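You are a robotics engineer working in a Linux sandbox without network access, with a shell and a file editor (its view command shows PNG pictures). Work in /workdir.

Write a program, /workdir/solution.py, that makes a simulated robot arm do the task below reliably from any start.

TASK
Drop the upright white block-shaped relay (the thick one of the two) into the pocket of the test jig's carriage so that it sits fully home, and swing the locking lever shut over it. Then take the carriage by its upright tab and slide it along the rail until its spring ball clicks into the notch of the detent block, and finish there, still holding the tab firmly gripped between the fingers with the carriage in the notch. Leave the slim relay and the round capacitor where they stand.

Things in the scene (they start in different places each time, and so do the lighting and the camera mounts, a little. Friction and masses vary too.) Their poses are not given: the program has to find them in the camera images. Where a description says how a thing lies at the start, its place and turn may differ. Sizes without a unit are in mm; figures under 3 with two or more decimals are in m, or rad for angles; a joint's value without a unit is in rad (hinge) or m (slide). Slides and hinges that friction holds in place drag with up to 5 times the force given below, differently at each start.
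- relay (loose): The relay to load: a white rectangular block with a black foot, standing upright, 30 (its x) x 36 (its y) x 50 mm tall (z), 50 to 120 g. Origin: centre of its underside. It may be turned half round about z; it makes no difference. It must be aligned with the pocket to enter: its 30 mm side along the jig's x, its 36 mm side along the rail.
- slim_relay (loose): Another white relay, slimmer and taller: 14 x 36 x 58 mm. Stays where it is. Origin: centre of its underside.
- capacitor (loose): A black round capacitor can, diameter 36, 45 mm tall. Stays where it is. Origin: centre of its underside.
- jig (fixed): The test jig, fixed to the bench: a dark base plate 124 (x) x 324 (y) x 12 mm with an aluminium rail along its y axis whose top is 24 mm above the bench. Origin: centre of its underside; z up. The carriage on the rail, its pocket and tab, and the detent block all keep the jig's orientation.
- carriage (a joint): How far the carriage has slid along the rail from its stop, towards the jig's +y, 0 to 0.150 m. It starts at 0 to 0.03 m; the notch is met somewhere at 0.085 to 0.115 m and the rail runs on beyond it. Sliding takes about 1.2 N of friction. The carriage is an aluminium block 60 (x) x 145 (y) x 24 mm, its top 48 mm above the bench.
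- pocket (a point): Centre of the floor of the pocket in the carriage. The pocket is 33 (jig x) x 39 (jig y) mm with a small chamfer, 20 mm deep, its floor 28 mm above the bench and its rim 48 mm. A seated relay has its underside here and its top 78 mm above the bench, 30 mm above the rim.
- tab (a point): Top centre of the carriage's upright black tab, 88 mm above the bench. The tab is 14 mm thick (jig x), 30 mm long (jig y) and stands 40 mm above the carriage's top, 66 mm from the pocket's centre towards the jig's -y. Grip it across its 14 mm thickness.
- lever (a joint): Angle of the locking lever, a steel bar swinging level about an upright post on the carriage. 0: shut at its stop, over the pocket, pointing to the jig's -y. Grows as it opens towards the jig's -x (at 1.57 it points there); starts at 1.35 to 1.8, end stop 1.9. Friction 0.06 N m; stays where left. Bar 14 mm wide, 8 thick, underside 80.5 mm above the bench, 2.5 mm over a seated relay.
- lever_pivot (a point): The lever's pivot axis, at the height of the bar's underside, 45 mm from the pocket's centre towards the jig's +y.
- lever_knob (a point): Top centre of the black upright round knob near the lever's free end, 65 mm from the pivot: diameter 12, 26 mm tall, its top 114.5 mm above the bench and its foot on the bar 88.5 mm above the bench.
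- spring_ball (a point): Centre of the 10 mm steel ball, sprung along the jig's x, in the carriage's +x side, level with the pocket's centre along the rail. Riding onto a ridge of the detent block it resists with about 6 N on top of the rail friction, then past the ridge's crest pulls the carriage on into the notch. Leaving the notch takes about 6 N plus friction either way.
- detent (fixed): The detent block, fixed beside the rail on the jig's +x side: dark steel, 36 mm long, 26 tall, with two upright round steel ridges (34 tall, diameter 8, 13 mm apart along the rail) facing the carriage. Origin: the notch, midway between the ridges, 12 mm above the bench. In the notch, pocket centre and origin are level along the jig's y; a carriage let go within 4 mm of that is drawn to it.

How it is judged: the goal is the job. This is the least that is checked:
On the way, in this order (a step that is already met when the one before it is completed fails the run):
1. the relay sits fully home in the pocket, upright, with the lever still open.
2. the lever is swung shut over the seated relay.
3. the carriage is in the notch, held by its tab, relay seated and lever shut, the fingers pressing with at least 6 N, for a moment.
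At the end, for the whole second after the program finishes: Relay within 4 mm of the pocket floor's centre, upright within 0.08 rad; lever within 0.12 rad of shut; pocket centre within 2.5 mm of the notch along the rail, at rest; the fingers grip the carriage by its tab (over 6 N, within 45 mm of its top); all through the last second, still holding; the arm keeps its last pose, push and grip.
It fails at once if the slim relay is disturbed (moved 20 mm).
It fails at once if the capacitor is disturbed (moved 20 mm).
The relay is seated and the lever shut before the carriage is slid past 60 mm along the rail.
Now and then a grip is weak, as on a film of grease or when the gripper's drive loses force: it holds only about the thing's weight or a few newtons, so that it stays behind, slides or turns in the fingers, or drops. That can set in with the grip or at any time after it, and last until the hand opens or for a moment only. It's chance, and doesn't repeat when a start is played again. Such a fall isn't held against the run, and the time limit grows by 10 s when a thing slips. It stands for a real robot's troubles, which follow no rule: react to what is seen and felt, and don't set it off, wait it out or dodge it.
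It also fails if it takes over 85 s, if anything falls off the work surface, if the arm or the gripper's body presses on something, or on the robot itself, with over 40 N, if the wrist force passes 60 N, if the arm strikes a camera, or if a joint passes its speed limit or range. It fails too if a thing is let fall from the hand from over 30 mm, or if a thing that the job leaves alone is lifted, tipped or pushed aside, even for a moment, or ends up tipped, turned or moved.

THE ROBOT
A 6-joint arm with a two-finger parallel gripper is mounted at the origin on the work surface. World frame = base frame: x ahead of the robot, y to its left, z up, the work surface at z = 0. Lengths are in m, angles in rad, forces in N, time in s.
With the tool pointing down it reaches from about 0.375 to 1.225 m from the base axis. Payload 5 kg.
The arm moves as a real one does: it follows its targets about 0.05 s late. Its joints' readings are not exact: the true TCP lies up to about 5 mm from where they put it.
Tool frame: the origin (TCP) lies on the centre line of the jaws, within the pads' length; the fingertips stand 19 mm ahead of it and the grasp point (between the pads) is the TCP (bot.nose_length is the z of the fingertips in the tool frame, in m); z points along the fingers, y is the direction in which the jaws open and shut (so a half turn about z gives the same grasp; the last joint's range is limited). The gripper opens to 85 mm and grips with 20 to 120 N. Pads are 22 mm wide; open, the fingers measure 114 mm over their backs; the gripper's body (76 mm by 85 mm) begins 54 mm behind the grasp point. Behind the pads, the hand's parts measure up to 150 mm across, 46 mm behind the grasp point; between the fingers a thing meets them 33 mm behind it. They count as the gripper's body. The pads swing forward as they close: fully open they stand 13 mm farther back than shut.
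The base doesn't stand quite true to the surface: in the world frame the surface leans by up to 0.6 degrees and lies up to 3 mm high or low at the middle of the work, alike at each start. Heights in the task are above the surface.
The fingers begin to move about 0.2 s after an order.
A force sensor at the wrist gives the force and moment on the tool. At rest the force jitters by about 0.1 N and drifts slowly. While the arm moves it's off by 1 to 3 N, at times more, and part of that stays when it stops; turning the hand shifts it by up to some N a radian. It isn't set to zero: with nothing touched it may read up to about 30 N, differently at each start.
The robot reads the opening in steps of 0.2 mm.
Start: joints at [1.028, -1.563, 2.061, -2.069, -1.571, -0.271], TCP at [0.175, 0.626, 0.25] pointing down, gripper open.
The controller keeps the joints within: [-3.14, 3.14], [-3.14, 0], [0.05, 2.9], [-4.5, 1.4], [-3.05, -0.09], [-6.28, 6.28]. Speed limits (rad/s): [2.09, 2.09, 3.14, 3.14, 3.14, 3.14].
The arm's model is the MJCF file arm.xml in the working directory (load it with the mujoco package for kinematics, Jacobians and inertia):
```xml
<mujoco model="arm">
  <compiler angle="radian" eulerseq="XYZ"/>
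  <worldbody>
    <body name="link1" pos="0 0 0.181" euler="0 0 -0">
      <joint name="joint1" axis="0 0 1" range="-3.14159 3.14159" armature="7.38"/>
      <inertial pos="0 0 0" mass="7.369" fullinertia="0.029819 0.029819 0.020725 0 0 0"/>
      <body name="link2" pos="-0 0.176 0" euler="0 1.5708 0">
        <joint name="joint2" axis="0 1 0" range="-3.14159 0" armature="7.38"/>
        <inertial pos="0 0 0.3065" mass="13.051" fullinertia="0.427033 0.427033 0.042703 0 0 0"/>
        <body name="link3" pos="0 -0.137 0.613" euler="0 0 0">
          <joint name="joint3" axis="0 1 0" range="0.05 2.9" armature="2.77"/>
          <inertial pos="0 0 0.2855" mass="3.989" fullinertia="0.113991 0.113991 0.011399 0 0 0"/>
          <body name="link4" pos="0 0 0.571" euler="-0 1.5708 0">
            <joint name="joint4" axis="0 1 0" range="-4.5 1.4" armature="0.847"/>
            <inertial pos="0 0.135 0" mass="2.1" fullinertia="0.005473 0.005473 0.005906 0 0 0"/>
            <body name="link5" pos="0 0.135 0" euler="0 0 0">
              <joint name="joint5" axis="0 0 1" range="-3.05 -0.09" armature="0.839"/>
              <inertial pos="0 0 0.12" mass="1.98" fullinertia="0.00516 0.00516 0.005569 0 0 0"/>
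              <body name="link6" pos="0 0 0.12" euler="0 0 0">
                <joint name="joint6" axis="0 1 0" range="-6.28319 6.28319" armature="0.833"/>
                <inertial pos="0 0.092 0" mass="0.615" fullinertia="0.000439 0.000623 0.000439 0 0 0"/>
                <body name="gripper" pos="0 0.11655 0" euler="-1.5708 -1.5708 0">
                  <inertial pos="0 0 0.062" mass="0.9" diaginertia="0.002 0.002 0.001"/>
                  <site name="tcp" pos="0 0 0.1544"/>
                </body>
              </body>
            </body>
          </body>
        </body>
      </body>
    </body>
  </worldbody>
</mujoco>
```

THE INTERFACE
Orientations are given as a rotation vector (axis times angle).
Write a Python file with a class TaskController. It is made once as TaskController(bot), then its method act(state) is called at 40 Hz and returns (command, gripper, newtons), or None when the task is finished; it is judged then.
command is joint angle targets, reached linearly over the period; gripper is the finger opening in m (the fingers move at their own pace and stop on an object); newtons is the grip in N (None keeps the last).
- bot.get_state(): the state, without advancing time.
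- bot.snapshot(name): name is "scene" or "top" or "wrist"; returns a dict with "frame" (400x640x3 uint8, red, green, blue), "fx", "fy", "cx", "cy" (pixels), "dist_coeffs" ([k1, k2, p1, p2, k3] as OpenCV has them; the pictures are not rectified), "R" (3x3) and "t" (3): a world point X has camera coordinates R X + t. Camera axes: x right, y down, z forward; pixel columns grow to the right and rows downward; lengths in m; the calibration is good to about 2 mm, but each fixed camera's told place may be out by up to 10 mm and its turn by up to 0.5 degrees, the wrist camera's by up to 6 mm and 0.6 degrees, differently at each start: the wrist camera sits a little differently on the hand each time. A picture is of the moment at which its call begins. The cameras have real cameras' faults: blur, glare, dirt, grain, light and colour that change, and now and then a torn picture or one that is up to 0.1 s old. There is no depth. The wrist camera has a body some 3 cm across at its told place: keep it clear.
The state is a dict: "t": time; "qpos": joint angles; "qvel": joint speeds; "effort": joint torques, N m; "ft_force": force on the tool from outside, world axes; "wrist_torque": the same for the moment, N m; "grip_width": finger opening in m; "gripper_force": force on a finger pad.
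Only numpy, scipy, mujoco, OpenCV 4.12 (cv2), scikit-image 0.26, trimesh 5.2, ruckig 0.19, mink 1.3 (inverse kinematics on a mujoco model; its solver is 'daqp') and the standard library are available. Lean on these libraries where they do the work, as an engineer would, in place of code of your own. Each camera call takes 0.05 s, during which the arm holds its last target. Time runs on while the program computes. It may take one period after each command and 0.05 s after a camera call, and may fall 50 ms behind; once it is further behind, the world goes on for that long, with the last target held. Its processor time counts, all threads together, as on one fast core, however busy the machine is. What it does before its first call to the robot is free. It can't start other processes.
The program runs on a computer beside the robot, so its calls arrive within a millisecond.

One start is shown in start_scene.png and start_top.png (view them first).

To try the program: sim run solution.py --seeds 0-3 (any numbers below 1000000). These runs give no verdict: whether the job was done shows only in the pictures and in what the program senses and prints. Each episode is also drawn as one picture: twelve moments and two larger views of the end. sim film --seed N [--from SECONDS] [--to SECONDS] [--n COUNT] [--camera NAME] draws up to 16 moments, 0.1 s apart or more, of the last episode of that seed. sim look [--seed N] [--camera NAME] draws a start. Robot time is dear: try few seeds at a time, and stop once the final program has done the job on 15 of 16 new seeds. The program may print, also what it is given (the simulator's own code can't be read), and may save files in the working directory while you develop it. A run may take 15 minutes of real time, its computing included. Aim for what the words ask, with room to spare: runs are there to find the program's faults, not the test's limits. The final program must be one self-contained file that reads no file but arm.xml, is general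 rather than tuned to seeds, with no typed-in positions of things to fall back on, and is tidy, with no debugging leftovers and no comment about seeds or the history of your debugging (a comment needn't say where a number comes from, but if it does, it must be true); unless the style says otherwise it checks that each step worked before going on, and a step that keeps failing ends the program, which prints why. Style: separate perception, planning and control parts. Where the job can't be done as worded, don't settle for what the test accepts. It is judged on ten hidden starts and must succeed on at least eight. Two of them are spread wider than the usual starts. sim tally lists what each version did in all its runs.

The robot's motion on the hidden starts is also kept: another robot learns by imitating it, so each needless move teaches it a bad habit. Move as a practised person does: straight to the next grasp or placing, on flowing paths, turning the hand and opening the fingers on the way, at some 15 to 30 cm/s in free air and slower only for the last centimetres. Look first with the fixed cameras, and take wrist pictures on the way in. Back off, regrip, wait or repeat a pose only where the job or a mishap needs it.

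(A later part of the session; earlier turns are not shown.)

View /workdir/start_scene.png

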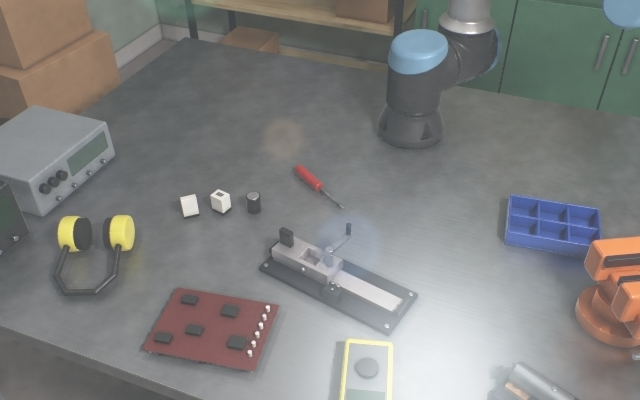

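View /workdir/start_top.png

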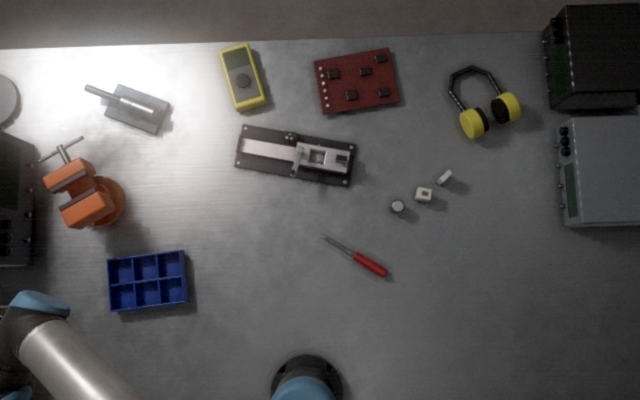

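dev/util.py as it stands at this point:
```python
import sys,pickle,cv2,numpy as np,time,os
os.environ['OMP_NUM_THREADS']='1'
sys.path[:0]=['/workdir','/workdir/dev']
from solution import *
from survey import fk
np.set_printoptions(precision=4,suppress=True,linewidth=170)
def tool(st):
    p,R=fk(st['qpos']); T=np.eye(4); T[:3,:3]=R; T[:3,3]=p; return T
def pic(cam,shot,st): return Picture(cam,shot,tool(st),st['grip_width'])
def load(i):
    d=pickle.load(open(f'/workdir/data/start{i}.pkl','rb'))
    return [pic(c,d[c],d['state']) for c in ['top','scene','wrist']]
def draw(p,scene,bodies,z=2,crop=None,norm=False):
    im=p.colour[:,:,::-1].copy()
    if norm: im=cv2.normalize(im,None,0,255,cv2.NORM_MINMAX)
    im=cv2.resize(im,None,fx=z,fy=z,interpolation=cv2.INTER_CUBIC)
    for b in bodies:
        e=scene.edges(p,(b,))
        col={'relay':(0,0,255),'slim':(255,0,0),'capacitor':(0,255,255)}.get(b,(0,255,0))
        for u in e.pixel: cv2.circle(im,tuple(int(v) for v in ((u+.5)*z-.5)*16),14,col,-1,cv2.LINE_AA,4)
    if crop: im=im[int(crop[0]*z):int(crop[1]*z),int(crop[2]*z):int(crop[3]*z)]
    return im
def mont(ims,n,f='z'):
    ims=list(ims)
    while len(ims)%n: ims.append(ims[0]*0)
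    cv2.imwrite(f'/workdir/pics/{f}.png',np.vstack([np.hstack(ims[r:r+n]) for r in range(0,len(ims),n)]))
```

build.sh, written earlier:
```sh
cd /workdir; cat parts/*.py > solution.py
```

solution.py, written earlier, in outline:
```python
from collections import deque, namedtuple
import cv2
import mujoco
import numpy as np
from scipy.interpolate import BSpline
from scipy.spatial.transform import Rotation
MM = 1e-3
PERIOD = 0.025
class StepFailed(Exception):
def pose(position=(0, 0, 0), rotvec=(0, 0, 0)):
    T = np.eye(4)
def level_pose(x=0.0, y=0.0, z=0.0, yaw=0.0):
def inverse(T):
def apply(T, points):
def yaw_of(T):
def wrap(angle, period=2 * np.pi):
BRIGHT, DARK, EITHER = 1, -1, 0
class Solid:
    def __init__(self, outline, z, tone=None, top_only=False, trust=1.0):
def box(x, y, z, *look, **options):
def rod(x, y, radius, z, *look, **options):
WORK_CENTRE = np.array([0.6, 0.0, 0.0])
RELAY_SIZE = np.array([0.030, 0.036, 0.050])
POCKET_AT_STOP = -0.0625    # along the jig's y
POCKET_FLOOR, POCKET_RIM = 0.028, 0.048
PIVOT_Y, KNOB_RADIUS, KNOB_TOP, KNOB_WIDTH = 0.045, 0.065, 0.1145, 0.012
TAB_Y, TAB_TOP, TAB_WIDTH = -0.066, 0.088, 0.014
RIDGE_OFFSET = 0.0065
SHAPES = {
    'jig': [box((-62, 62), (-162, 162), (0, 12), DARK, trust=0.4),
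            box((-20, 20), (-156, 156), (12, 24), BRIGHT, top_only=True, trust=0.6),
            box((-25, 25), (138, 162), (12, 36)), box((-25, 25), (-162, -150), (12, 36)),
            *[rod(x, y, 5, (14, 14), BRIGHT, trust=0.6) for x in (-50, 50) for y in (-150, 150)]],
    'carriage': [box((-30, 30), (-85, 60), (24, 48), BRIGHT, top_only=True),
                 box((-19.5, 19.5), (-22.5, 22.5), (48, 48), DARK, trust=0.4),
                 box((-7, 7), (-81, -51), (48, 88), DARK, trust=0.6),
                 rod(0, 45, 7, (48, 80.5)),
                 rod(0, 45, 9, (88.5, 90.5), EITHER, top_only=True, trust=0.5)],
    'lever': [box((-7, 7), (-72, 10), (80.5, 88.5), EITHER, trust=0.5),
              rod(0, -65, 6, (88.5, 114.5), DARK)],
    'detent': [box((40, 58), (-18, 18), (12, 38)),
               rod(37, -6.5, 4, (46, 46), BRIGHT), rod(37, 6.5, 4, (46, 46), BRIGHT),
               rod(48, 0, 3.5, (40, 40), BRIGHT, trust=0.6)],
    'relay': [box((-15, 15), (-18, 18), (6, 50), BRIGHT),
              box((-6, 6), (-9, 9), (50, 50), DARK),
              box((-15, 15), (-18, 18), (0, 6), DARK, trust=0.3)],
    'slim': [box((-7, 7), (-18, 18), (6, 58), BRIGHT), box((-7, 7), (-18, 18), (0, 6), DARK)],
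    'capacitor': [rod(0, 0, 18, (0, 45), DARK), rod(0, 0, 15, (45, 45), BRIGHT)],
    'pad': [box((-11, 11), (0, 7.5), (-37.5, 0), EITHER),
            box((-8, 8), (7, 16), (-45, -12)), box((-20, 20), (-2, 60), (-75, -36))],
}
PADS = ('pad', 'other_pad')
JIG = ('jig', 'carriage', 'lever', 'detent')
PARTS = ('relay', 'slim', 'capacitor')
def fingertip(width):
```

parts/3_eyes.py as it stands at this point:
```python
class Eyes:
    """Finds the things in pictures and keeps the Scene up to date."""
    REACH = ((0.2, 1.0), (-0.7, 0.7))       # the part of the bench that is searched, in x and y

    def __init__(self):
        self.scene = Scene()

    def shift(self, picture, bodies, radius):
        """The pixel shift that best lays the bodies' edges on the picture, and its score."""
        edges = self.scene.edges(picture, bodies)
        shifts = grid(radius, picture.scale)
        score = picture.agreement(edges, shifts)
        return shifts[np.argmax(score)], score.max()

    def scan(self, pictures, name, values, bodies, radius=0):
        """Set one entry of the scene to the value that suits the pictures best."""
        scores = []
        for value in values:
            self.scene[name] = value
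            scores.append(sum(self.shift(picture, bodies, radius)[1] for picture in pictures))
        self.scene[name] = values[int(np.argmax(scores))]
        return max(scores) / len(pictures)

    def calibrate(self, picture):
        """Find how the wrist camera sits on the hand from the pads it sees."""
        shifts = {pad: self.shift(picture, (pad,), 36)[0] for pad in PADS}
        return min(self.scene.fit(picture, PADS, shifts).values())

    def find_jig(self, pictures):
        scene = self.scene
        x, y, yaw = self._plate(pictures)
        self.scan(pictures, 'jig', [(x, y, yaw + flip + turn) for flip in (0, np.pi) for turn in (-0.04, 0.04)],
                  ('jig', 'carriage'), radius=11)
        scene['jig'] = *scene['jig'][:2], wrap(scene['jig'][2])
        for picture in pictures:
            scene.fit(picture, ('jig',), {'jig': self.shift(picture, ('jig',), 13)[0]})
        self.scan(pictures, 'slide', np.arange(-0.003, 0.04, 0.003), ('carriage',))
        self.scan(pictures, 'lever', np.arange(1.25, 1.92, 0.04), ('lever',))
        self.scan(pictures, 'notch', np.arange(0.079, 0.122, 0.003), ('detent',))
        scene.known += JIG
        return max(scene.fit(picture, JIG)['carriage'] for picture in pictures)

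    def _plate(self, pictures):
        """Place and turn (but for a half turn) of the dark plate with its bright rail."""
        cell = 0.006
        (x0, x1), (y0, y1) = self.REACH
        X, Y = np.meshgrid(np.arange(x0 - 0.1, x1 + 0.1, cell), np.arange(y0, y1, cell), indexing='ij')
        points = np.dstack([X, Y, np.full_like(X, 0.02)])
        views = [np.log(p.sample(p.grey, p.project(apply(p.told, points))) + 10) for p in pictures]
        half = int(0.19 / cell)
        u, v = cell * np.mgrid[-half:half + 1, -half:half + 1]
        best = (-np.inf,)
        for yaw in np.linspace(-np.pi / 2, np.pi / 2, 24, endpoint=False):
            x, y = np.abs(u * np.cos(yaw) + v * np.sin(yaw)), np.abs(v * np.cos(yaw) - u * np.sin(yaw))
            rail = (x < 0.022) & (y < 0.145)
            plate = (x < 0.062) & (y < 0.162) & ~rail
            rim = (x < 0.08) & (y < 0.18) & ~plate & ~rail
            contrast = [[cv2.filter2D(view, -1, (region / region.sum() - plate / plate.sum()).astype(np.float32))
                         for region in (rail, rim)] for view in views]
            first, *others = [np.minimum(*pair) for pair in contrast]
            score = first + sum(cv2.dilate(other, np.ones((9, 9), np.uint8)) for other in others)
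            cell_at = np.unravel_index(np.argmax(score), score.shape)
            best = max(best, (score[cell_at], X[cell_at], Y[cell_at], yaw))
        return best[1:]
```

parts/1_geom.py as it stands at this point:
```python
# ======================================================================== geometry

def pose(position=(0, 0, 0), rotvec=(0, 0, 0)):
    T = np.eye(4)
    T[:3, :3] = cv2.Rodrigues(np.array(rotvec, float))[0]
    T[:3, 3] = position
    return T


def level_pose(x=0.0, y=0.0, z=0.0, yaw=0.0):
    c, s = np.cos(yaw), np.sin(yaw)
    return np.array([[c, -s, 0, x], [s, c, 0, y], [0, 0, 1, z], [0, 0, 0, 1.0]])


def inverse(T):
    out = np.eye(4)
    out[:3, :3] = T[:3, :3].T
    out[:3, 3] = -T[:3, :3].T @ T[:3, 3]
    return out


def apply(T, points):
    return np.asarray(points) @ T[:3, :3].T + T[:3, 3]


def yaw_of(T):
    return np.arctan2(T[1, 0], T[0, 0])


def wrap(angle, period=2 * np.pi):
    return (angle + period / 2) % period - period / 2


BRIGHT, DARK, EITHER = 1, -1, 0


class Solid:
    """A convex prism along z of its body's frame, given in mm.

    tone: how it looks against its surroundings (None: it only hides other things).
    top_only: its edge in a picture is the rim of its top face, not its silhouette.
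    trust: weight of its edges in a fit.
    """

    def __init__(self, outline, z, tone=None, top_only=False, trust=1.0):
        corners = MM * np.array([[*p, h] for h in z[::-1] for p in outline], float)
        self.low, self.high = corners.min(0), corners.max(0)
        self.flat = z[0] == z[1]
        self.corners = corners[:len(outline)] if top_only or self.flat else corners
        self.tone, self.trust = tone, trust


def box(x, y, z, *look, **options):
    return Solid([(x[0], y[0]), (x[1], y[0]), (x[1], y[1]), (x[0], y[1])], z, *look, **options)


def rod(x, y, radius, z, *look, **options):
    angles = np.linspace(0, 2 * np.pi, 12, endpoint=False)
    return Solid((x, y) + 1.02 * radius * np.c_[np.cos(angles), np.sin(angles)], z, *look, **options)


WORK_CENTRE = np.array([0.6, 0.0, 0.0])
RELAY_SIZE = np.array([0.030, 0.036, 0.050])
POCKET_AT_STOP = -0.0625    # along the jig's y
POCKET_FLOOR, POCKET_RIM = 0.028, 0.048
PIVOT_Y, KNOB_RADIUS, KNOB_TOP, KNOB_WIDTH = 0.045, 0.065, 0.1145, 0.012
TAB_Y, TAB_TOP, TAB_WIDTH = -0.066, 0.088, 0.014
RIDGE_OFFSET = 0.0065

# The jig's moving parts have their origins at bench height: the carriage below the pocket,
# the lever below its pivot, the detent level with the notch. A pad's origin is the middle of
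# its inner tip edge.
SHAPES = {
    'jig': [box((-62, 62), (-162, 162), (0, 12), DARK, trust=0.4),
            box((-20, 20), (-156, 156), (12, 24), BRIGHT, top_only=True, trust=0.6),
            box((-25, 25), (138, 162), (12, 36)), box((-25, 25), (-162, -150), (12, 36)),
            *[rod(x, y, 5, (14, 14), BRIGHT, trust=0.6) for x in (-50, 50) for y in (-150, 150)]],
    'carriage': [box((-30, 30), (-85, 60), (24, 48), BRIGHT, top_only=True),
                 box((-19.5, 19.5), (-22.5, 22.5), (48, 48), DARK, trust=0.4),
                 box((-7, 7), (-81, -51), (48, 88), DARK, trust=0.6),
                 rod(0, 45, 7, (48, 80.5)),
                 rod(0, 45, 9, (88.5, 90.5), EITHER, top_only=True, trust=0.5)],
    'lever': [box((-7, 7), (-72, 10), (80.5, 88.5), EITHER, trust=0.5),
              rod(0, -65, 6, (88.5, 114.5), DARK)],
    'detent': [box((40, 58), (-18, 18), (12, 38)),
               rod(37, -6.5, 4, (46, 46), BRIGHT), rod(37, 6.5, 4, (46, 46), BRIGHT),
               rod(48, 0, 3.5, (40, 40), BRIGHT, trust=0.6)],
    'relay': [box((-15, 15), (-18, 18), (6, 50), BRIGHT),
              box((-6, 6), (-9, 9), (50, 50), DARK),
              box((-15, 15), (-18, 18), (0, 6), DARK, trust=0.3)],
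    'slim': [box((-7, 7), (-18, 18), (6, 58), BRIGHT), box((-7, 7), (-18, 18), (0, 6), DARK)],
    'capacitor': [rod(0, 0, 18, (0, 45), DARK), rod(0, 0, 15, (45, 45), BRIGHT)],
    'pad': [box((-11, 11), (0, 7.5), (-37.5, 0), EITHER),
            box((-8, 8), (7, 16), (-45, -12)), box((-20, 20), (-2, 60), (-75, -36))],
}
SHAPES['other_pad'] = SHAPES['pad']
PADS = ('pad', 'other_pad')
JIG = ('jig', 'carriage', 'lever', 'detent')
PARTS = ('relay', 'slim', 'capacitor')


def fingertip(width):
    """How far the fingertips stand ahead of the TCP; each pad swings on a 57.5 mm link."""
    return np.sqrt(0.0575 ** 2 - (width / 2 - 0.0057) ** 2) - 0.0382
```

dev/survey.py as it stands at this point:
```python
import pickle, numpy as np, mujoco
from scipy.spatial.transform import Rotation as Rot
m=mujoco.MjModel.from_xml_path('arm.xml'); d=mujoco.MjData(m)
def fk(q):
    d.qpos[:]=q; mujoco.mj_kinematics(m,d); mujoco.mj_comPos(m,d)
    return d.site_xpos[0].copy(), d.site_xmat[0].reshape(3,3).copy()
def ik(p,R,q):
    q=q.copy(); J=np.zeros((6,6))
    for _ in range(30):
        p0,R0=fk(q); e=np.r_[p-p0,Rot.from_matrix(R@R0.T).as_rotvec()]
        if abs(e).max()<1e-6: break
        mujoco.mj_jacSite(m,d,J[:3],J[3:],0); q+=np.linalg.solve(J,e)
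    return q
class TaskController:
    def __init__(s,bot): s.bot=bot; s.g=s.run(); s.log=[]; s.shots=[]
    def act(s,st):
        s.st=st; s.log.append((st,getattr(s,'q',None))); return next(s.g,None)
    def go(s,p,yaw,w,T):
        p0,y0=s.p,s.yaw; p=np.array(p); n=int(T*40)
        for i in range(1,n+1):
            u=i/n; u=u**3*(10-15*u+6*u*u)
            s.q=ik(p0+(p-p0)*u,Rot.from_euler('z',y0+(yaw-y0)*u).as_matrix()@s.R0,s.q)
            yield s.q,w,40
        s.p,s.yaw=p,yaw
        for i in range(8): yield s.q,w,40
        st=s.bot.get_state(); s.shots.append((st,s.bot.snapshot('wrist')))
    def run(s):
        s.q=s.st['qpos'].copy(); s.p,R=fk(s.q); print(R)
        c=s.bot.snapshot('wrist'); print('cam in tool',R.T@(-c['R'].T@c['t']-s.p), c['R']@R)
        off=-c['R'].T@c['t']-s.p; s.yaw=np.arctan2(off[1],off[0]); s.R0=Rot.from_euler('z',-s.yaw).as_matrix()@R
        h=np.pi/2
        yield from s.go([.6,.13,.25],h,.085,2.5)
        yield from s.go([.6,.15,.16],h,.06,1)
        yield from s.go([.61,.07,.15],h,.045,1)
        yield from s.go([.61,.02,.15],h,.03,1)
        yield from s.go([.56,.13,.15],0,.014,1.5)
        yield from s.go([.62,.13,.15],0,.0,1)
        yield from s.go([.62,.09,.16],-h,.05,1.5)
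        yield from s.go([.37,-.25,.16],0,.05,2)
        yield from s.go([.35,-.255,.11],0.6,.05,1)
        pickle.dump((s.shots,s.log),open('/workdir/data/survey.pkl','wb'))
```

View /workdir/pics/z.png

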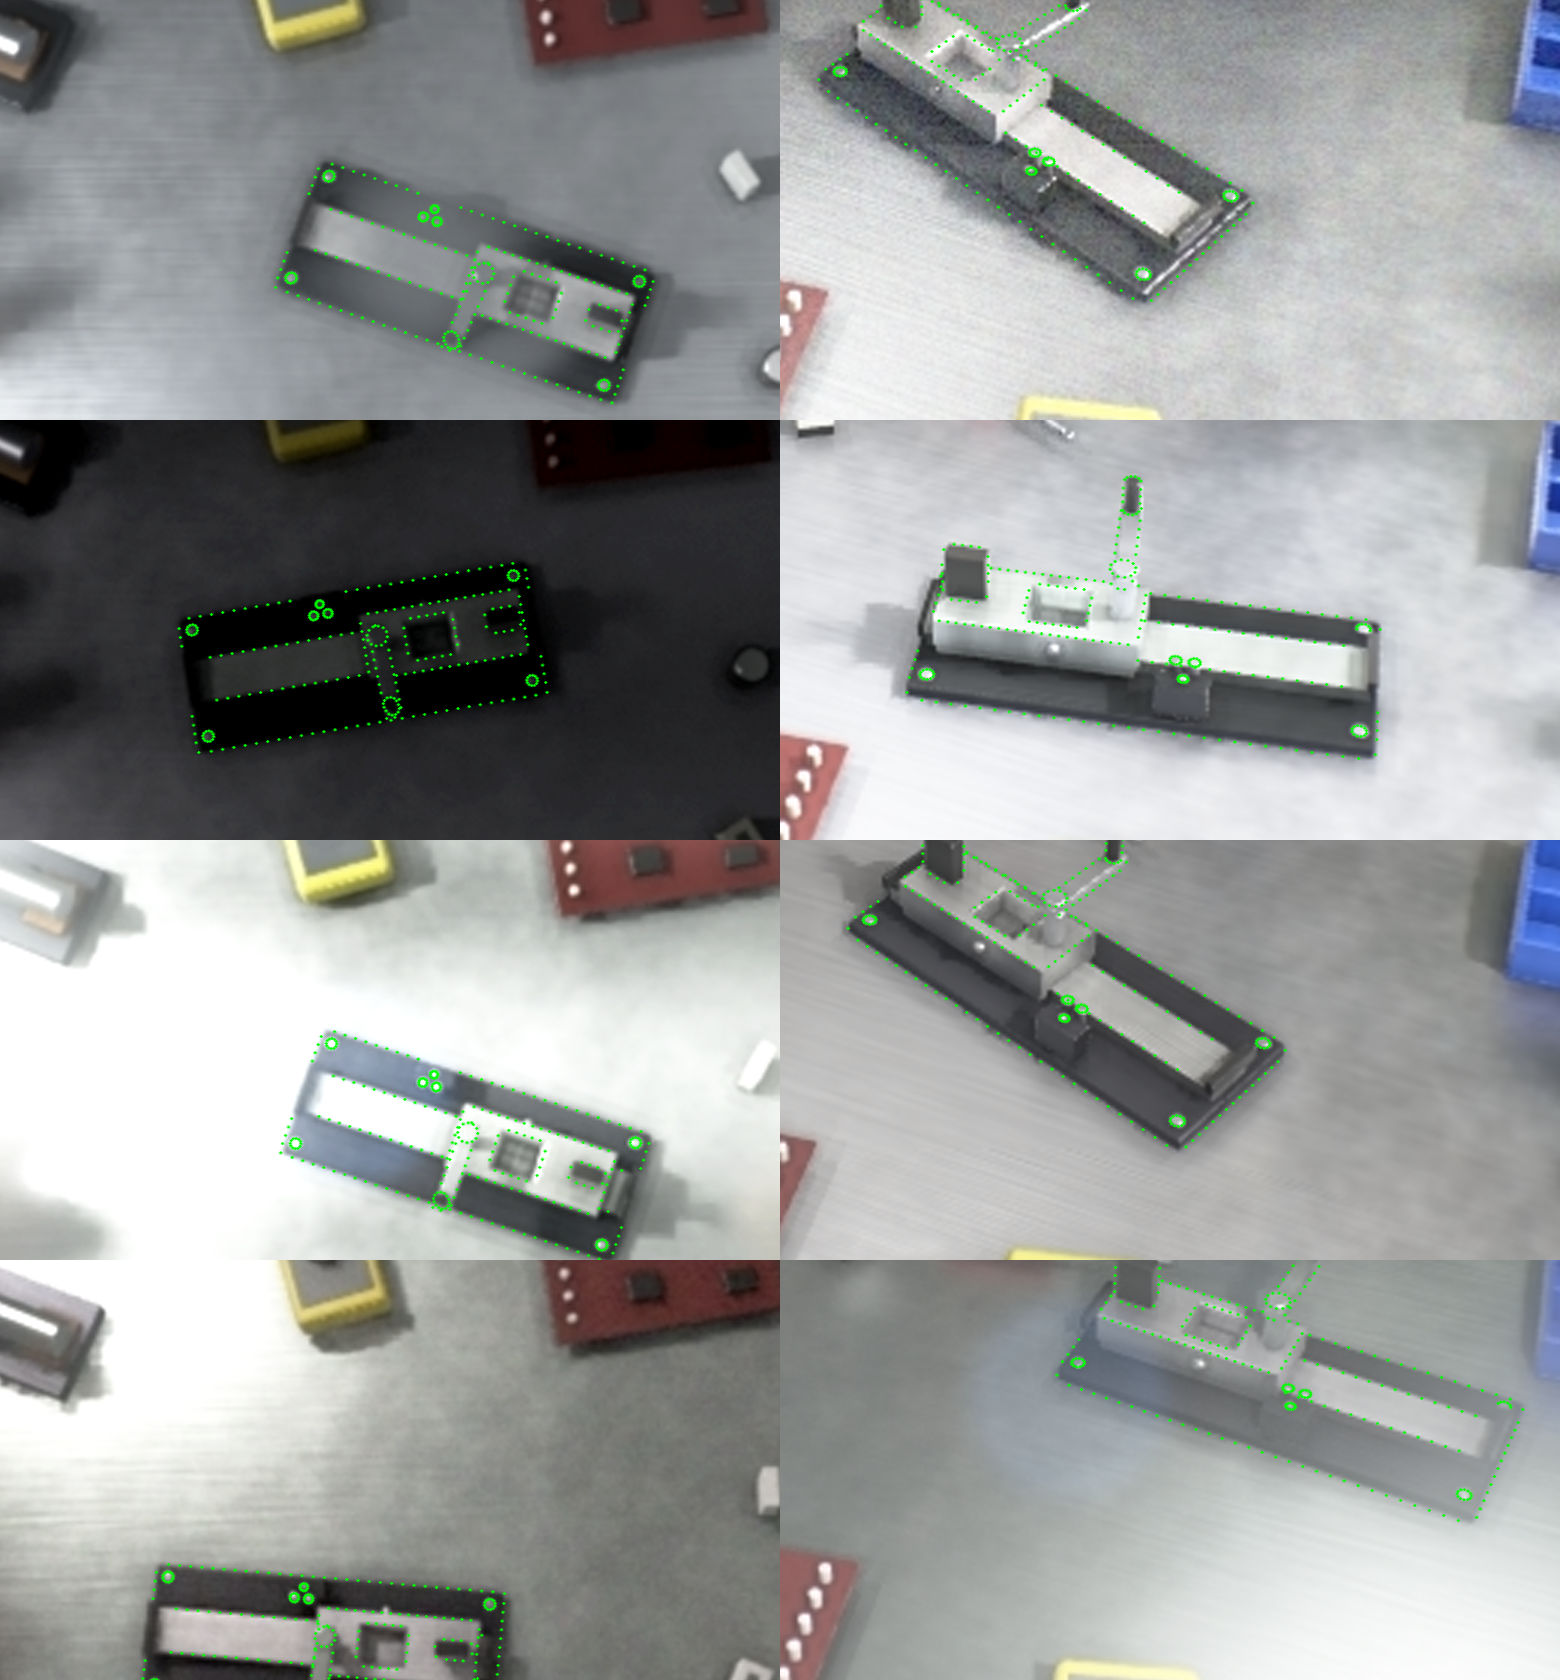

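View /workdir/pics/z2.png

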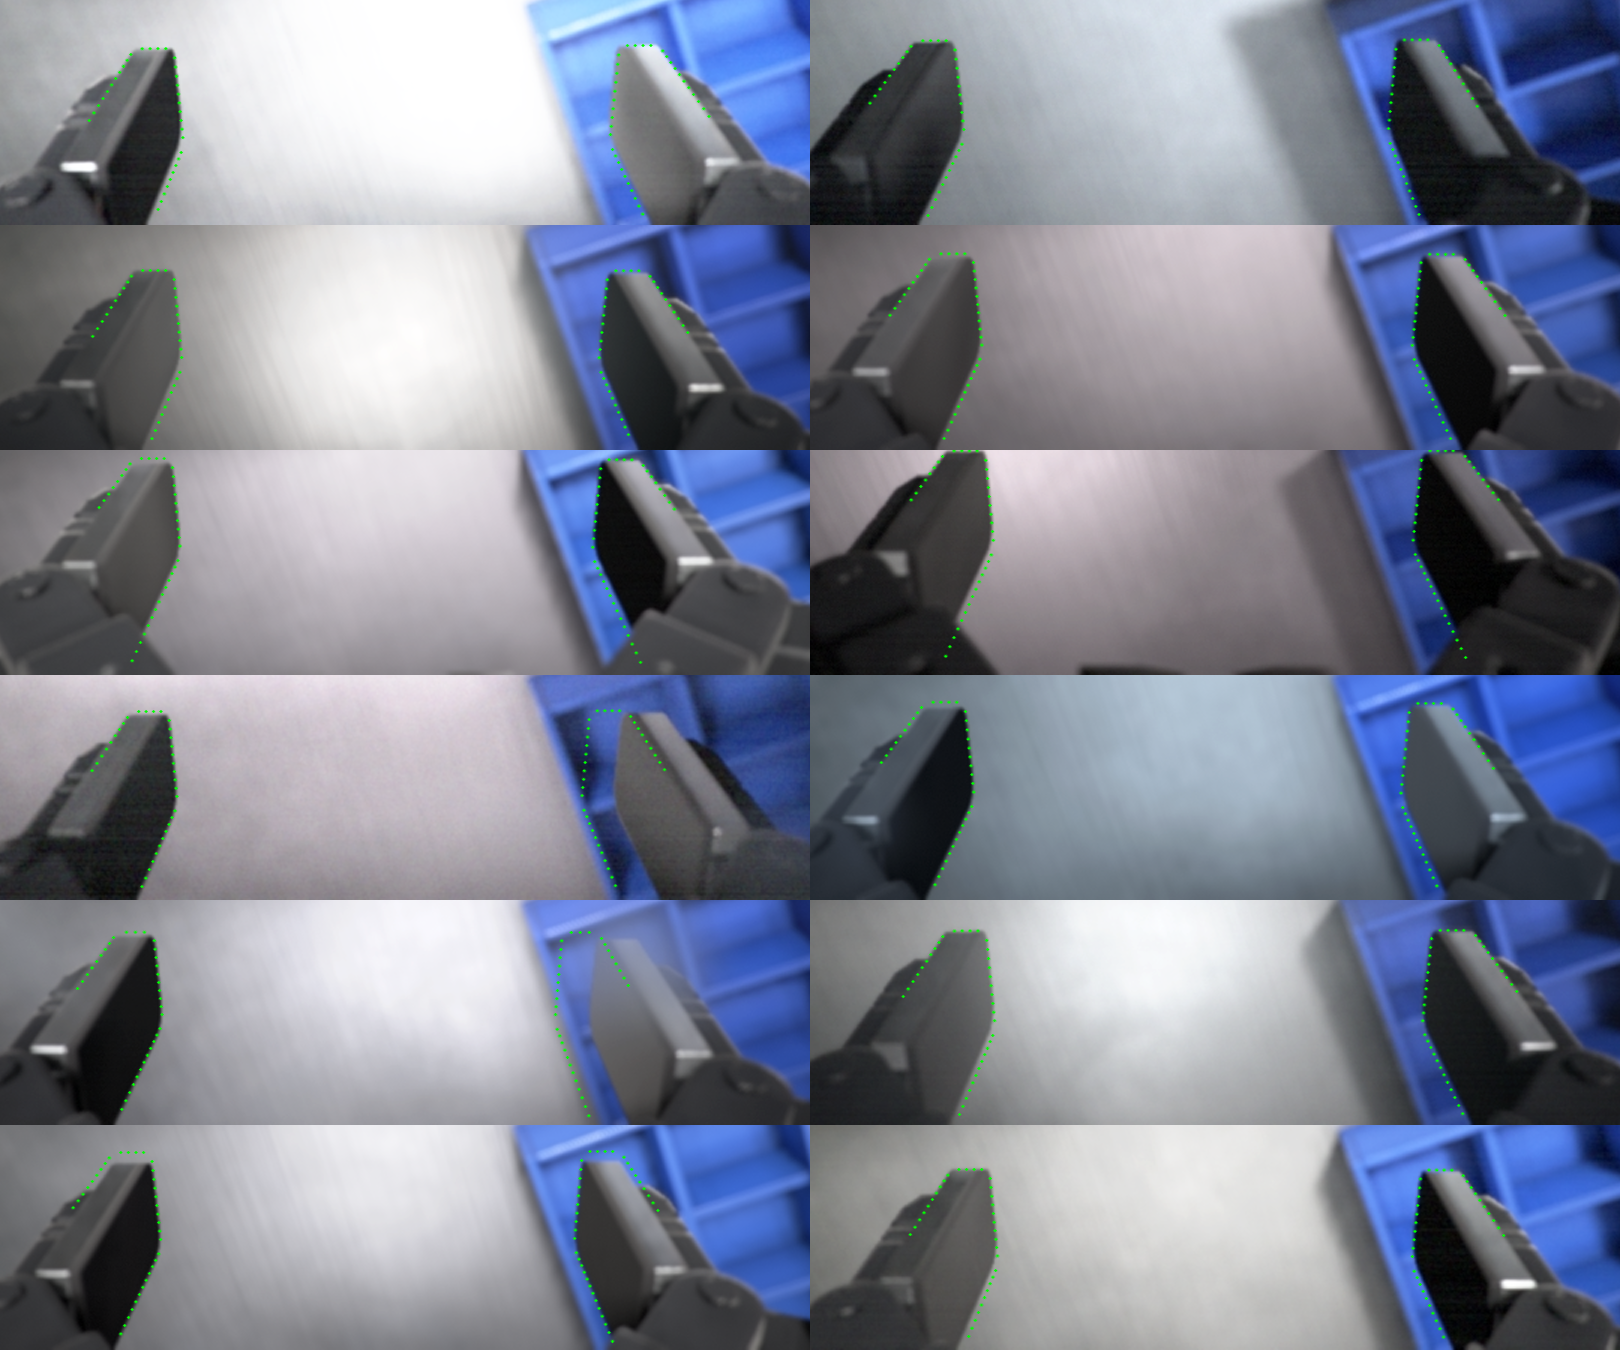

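```bash
cd /workdir; export OMP_NUM_THREADS=1; python - <<'E'
import re
p='parts/3_eyes.py'; s=open(p).read()
i=s.index('    def _plate(')
s=s[:i]+'''    def _plate(self, pictures):
        """Place and turn (but for a half turn) of the dark plate with its bright rail."""
        cell = 0.006
        u, v = cell * np.mgrid[-120:121, -120:121]
        views = [np.log(p.sample(p.grey, p.project(apply(p.told, WORK_CENTRE + np.dstack([u, v, 0.02 + 0 * u])))) + 10)
                 for p in pictures]
        best = (-np.inf,)
        for yaw in np.linspace(-np.pi / 2, np.pi / 2, 24, endpoint=False):
            turn = cv2.getRotationMatrix2D((120, 120), -np.degrees(yaw), 1)
            score = 0
            for view in views:
                turned = cv2.warpAffine(view, turn, u.shape, borderMode=cv2.BORDER_REPLICATE)
                sizes = (49, 7), (53, 21), (61, 27)      # the rail, the plate and its surroundings, in cells
                rail, plate, rim = np.diff([0 * turned] + [cv2.boxFilter(turned, -1, size, normalize=False)
                                                           for size in sizes], axis=0) \\
                    / np.diff([0] + [a * b for a, b in sizes]).astype(np.float32)[:, None, None]
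                # The cameras' told places disagree by up to a few cells.
                score = np.minimum(rail, rim) - plate + cv2.dilate(score + 0 * plate, np.ones((9, 9), np.uint8))
            cell_at = np.unravel_index(np.argmax(score), score.shape)
            x, y, _ = apply(level_pose(*WORK_CENTRE, yaw), (u[cell_at], v[cell_at], 0))
            best = max(best, (score[cell_at], x, y, yaw))
        return best[1:]
'''
open(p,'w').write(s)
p='parts/1_geom.py'; s=open(p).read()
a=s.index('class Solid'); b=s.index('WORK_CENTRE')
s=s[:a]+'''class Solid:
    """A convex solid, given by its corners in mm in its body's frame.

    tone: how it looks against its surroundings (None: it only hides other things).
    top_only: its edge in a picture is the rim of its top face, not its silhouette.
    trust: weight of its edges in a fit.
    """

    def __init__(self, corners, tone=None, top_only=False, trust=1.0):
        corners = MM * np.unique(corners, axis=0)
        self.low, self.high = corners.min(0), corners.max(0)
        self.flat = self.low[2] == self.high[2]
        self.corners = corners[corners[:, 2] == self.high[2]] if top_only else corners
        self.tone, self.trust = tone, trust


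def box(x, y, z, *look, **options):
    return Solid([(a, b, c) for a in x for b in y for c in z], *look, **options)


def rod(x, y, radius, z, *look, **options):
    rim = 1.02 * radius * np.exp(2j * np.pi * np.arange(12) / 12)
    return Solid([(x + p.real, y + p.imag, c) for p in rim for c in z], *look, **options)


def pad(half=11, face=0, back=7.5, cut=0.6, tip=0):
    return Solid([(side * x, y, z) for side in (-1, 1) for y in (face, back)
                  for x, z in ((half, -30), (half, tip-cut), (half - cut, tip))], EITHER)


'''+s[b:]
s=s.replace("[box((-11, 11), (0, 7.5), (-37.5, 0), EITHER),","[pad(),").replace("box((-8, 8), (7, 16), (-45, -12)), box((-20, 20), (-2, 60), (-75, -36))]","box((-12, 12), (6, 16), (-45, -10)), box((-13, 13), (-2, 10), (-45, -28)), box((-20, 20), (-2, 60), (-75, -36))]").replace('-0.0625','-0.068')
open(p,'w').write(s)
E
sh dev/build.sh
cat > dev/t2.py <<'E'
from util import *
import solution
top,sc,wr=load(3)
E=Eyes(); t0=time.process_time(); print(E.find_jig([sc,top]),time.process_time()-t0); S=E.scene
sh,log=pickle.load(open('data/survey.pkl','rb'))
P=[pic('wrist',s,st) for st,s in sh]
ims=[]
for k,p in enumerate(P[:7]):
    t0=time.process_time()
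    S.loosen('drift',.0003)
    s,sco=E.shift(p,JIG,45 if k==0 else 9)
    q=S.fit(p,JIG,{b:s for b in JIG})
    print(k,s,'%.2f %.3f'%(sco,time.process_time()-t0),np.array(list(q.values())),S['wrist'],S['slide'],S['lever'],S['notch'],S.frames()['carriage'][:3,3])
print(S.spread('wrist'))
for k,p in enumerate(P): ims.append(draw(p,S,JIG+PADS,1))
mont(ims,3)
# residuals by solid and side
import collections
for body in JIG+PADS[:1]:
  sol=SHAPES[body]; tones=[s.tone for s in sol]
  for j,s in enumerate(sol):
    if tones[j] is None: continue
    for x in sol: x.tone=None
    s.tone=tones[j]; R=collections.defaultdict(list)
    for k,p in enumerate(P[:7]):
        e=S.edges(p,(body,))
        if not len(e.tone): continue
        o,c=p.offsets(e,5); T=S.seen_by(p,[body])[body]; z=apply(T,e.point)[:,2]
        n=np.c_[e.normal,0*o]@T[:3,:3]; side=np.round(np.arctan2(n[:,1],n[:,0])/(np.pi/2)).astype(int)%4
        for a in range(4):
            m=(side==a)&(c>.4)
            if m.sum()>1: R[a].append(round(float(np.median((o*z/493*1e3)[m])),1))
    print(body,j,{['+x','+y','-x','-y'][a]:v for a,v in R.items()})
  for x,t in zip(sol,tones): x.tone=t
E
python dev/t2.py
```

View /workdir/pics/z.png

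```text
0.8894667379698106 0.338516295
0 [-3. -3.] 0.47 0.096 [0.8469 0.7724 0.7958 0.9592] [-0.0001 -0.0003 -0.0014 -0.0023 -0.0044  0.0004] 0.02881615402695858 1.4793064579376856 0.09827308707052645 [0.6008 0.0961 0.001 ]
1 [3. 0.] 0.42 0.034 [0.7078 0.6295 0.6572 0.843 ] [ 0.0001 -0.0001 -0.0016 -0.0012 -0.0085 -0.0016] 0.0289146217977188 1.4774653960302666 0.09816412736885176 [0.6022 0.0961 0.0013]
2 [ 0. -3.] 0.39 0.034 [0.6632 0.5329 0.6291 0.    ] [ 0.     -0.0002 -0.0014 -0.0028 -0.0075 -0.0033] 0.0289366012221155 1.4770770446276016 0.09819822975429335 [0.6016 0.0965 0.0009]
3 [ 0. -3.] 0.47 0.033 [0.8041 0.5969 0.     0.    ] [-0.     -0.0002 -0.0012 -0.0035 -0.0075 -0.0034] 0.028840634889328035 1.4776965161813365 0.09811023324216668 [0.6017 0.097  0.0007]
4 [0. 0.] 0.37 0.036 [0.7501 0.4059 0.5695 0.7948] [ 0.0005 -0.0002 -0.0012 -0.0034 -0.0069 -0.0032] 0.02878884066174582 1.4782183831498954 0.09801536478280758 [0.601  0.0969 0.0006]
5 [0. 0.] 0.40 0.034 [0.5574 0.4578 0.24   0.8589] [ 0.0004 -0.0003 -0.0012 -0.0036 -0.0064 -0.0032] 0.028760737218545378 1.477656404868196 0.09798593702576756 [0.6008 0.0968 0.0008]
6 [0. 3.] 0.49 0.035 [0.5511 0.4807 0.166  0.9127] [ 0.0003 -0.0004 -0.0011 -0.0044 -0.006  -0.0031] 0.02878893052154866 1.477967968662932 0.09806128994038407 [0.601  0.0969 0.001 ]
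[0.0005 0.0009 0.0024 0.0021 0.002  0.0023]
jig 0 {'+x': [-1.0, -1.0, -0.7, -0.6, -0.9, -1.3], '-x': [0.4, -0.1, -0.1, -0.4, -0.8, -0.3], '-y': [3.0, 2.8, 0.0, -0.8, -0.9], '+y': [-1.6, -1.9]}
jig 1 {'+x': [-0.2, 0.1, 0.9, -0.2, 0.2, 0.3], '-x': [0.8, 0.1, 0.1, 0.9, 1.3, 1.9]}
jig 4 {'+x': [-0.3, 0.4, 0.1], '+y': [0.7, 1.0, 0.5], '-x': [0.2, 0.0, 0.4], '-y': [0.5, -0.3, 0.9]}
jig 5 {'+x': [-0.6], '+y': [0.5], '-x': [1.4], '-y': [0.5]}
jig 6 {'+x': [-0.3, 0.5, 0.3], '+y': [0.8, 1.2, 1.5, 0.9], '-x': [0.1, -0.5, 0.6], '-y': [0.4, -0.4, 1.4]}
jig 7 {'+x': [-0.3], '+y': [1.5], '-x': [1.9], '-y': [0.1]}
carriage 0 {'+x': [-0.6, -0.1, -0.6, -0.7, -0.7, -0.8, -1.3], '+y': [0.8, 0.3, 0.3, 0.1, 1.7], '-x': [-0.4, -0.9, -1.2, -1.1, -1.2, 1.2, -0.5], '-y': [0.3, 0.0, -0.4, 0.7, 0.2, 0.3]}
carriage 1 {'+x': [-0.9, 0.2, -0.2, -0.2, -0.2, -0.2, -0.8], '+y': [-1.5, -0.7, 0.2, -0.4, 0.1, -0.0], '-x': [-1.1, -0.7, 0.2, -0.1, -0.1, -0.8, -0.3], '-y': [-3.4, -2.6, -2.4, -2.0, -2.1, -2.1]}
carriage 2 {'+x': [-0.5, -0.0, -1.1, -0.1, 1.0, -0.5, -1.7], '+y': [-0.6, -1.2, -0.5, 0.2, -1.0, -1.7, -1.1], '-x': [-0.5, -1.4, -0.8, -0.7, -1.5, -1.9, -0.4], '-y': [1.9, -1.3, 0.1, -1.2]}
carriage 4 {'+x': [0.7, -0.4, -0.4, -0.6, 0.6], '+y': [0.9, 0.0, -0.9, -0.9], '-x': [-0.2, -0.7, -0.3, -0.2, -0.6], '-y': [0.0, 0.8, -0.1, 0.0, -1.0]}
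lever 0 {'+x': [-0.4, -0.4, -0.7, -0.3, -1.5], '+y': [-0.1, 0.2, 0.1, 1.1, -1.4, -1.0], '-x': [-0.7, -0.3, 0.6, 0.2, -0.5]}
lever 1 {'+x': [-0.4, -0.6, -0.4], '+y': [-0.6, -0.7, -0.6, -0.6], '-x': [-1.1, -0.7, -0.8], '-y': [-0.1, -0.9, -0.1, -0.5]}
detent 1 {'+x': [0.0, 0.4, 0.2, 0.6, 0.1], '+y': [0.9, 0.8, 0.6, 0.8, 0.7], '-x': [0.2, -0.2, -0.2, -0.3, 0.1], '-y': [0.5, 0.5, 0.6, 0.4, 0.0]}
detent 2 {'+x': [0.3, 0.5, 0.3, 0.5, 0.2], '+y': [1.2, 0.8, 0.6, 1.0, 0.8], '-x': [0.5, 0.0, -0.2, -0.0, 0.6], '-y': [0.5, 0.7, 0.8, 0.7, 0.3]}
detent 3 {'+x': [0.3, 0.3, 0.0, 0.2], '+y': [0.3, -0.5, 0.5, 1.2], '-x': [-0.8, -1.8, -1.3, -0.5, -0.8], '-y': [0.2, 0.8, -0.1, -0.9]}
pad 0 {'+y': [-1.0, -0.7, -0.6], '-y': [-0.7, -0.6, -0.5, -0.5, -0.6, -0.7], '+x': [0.7, -0.2]}
```

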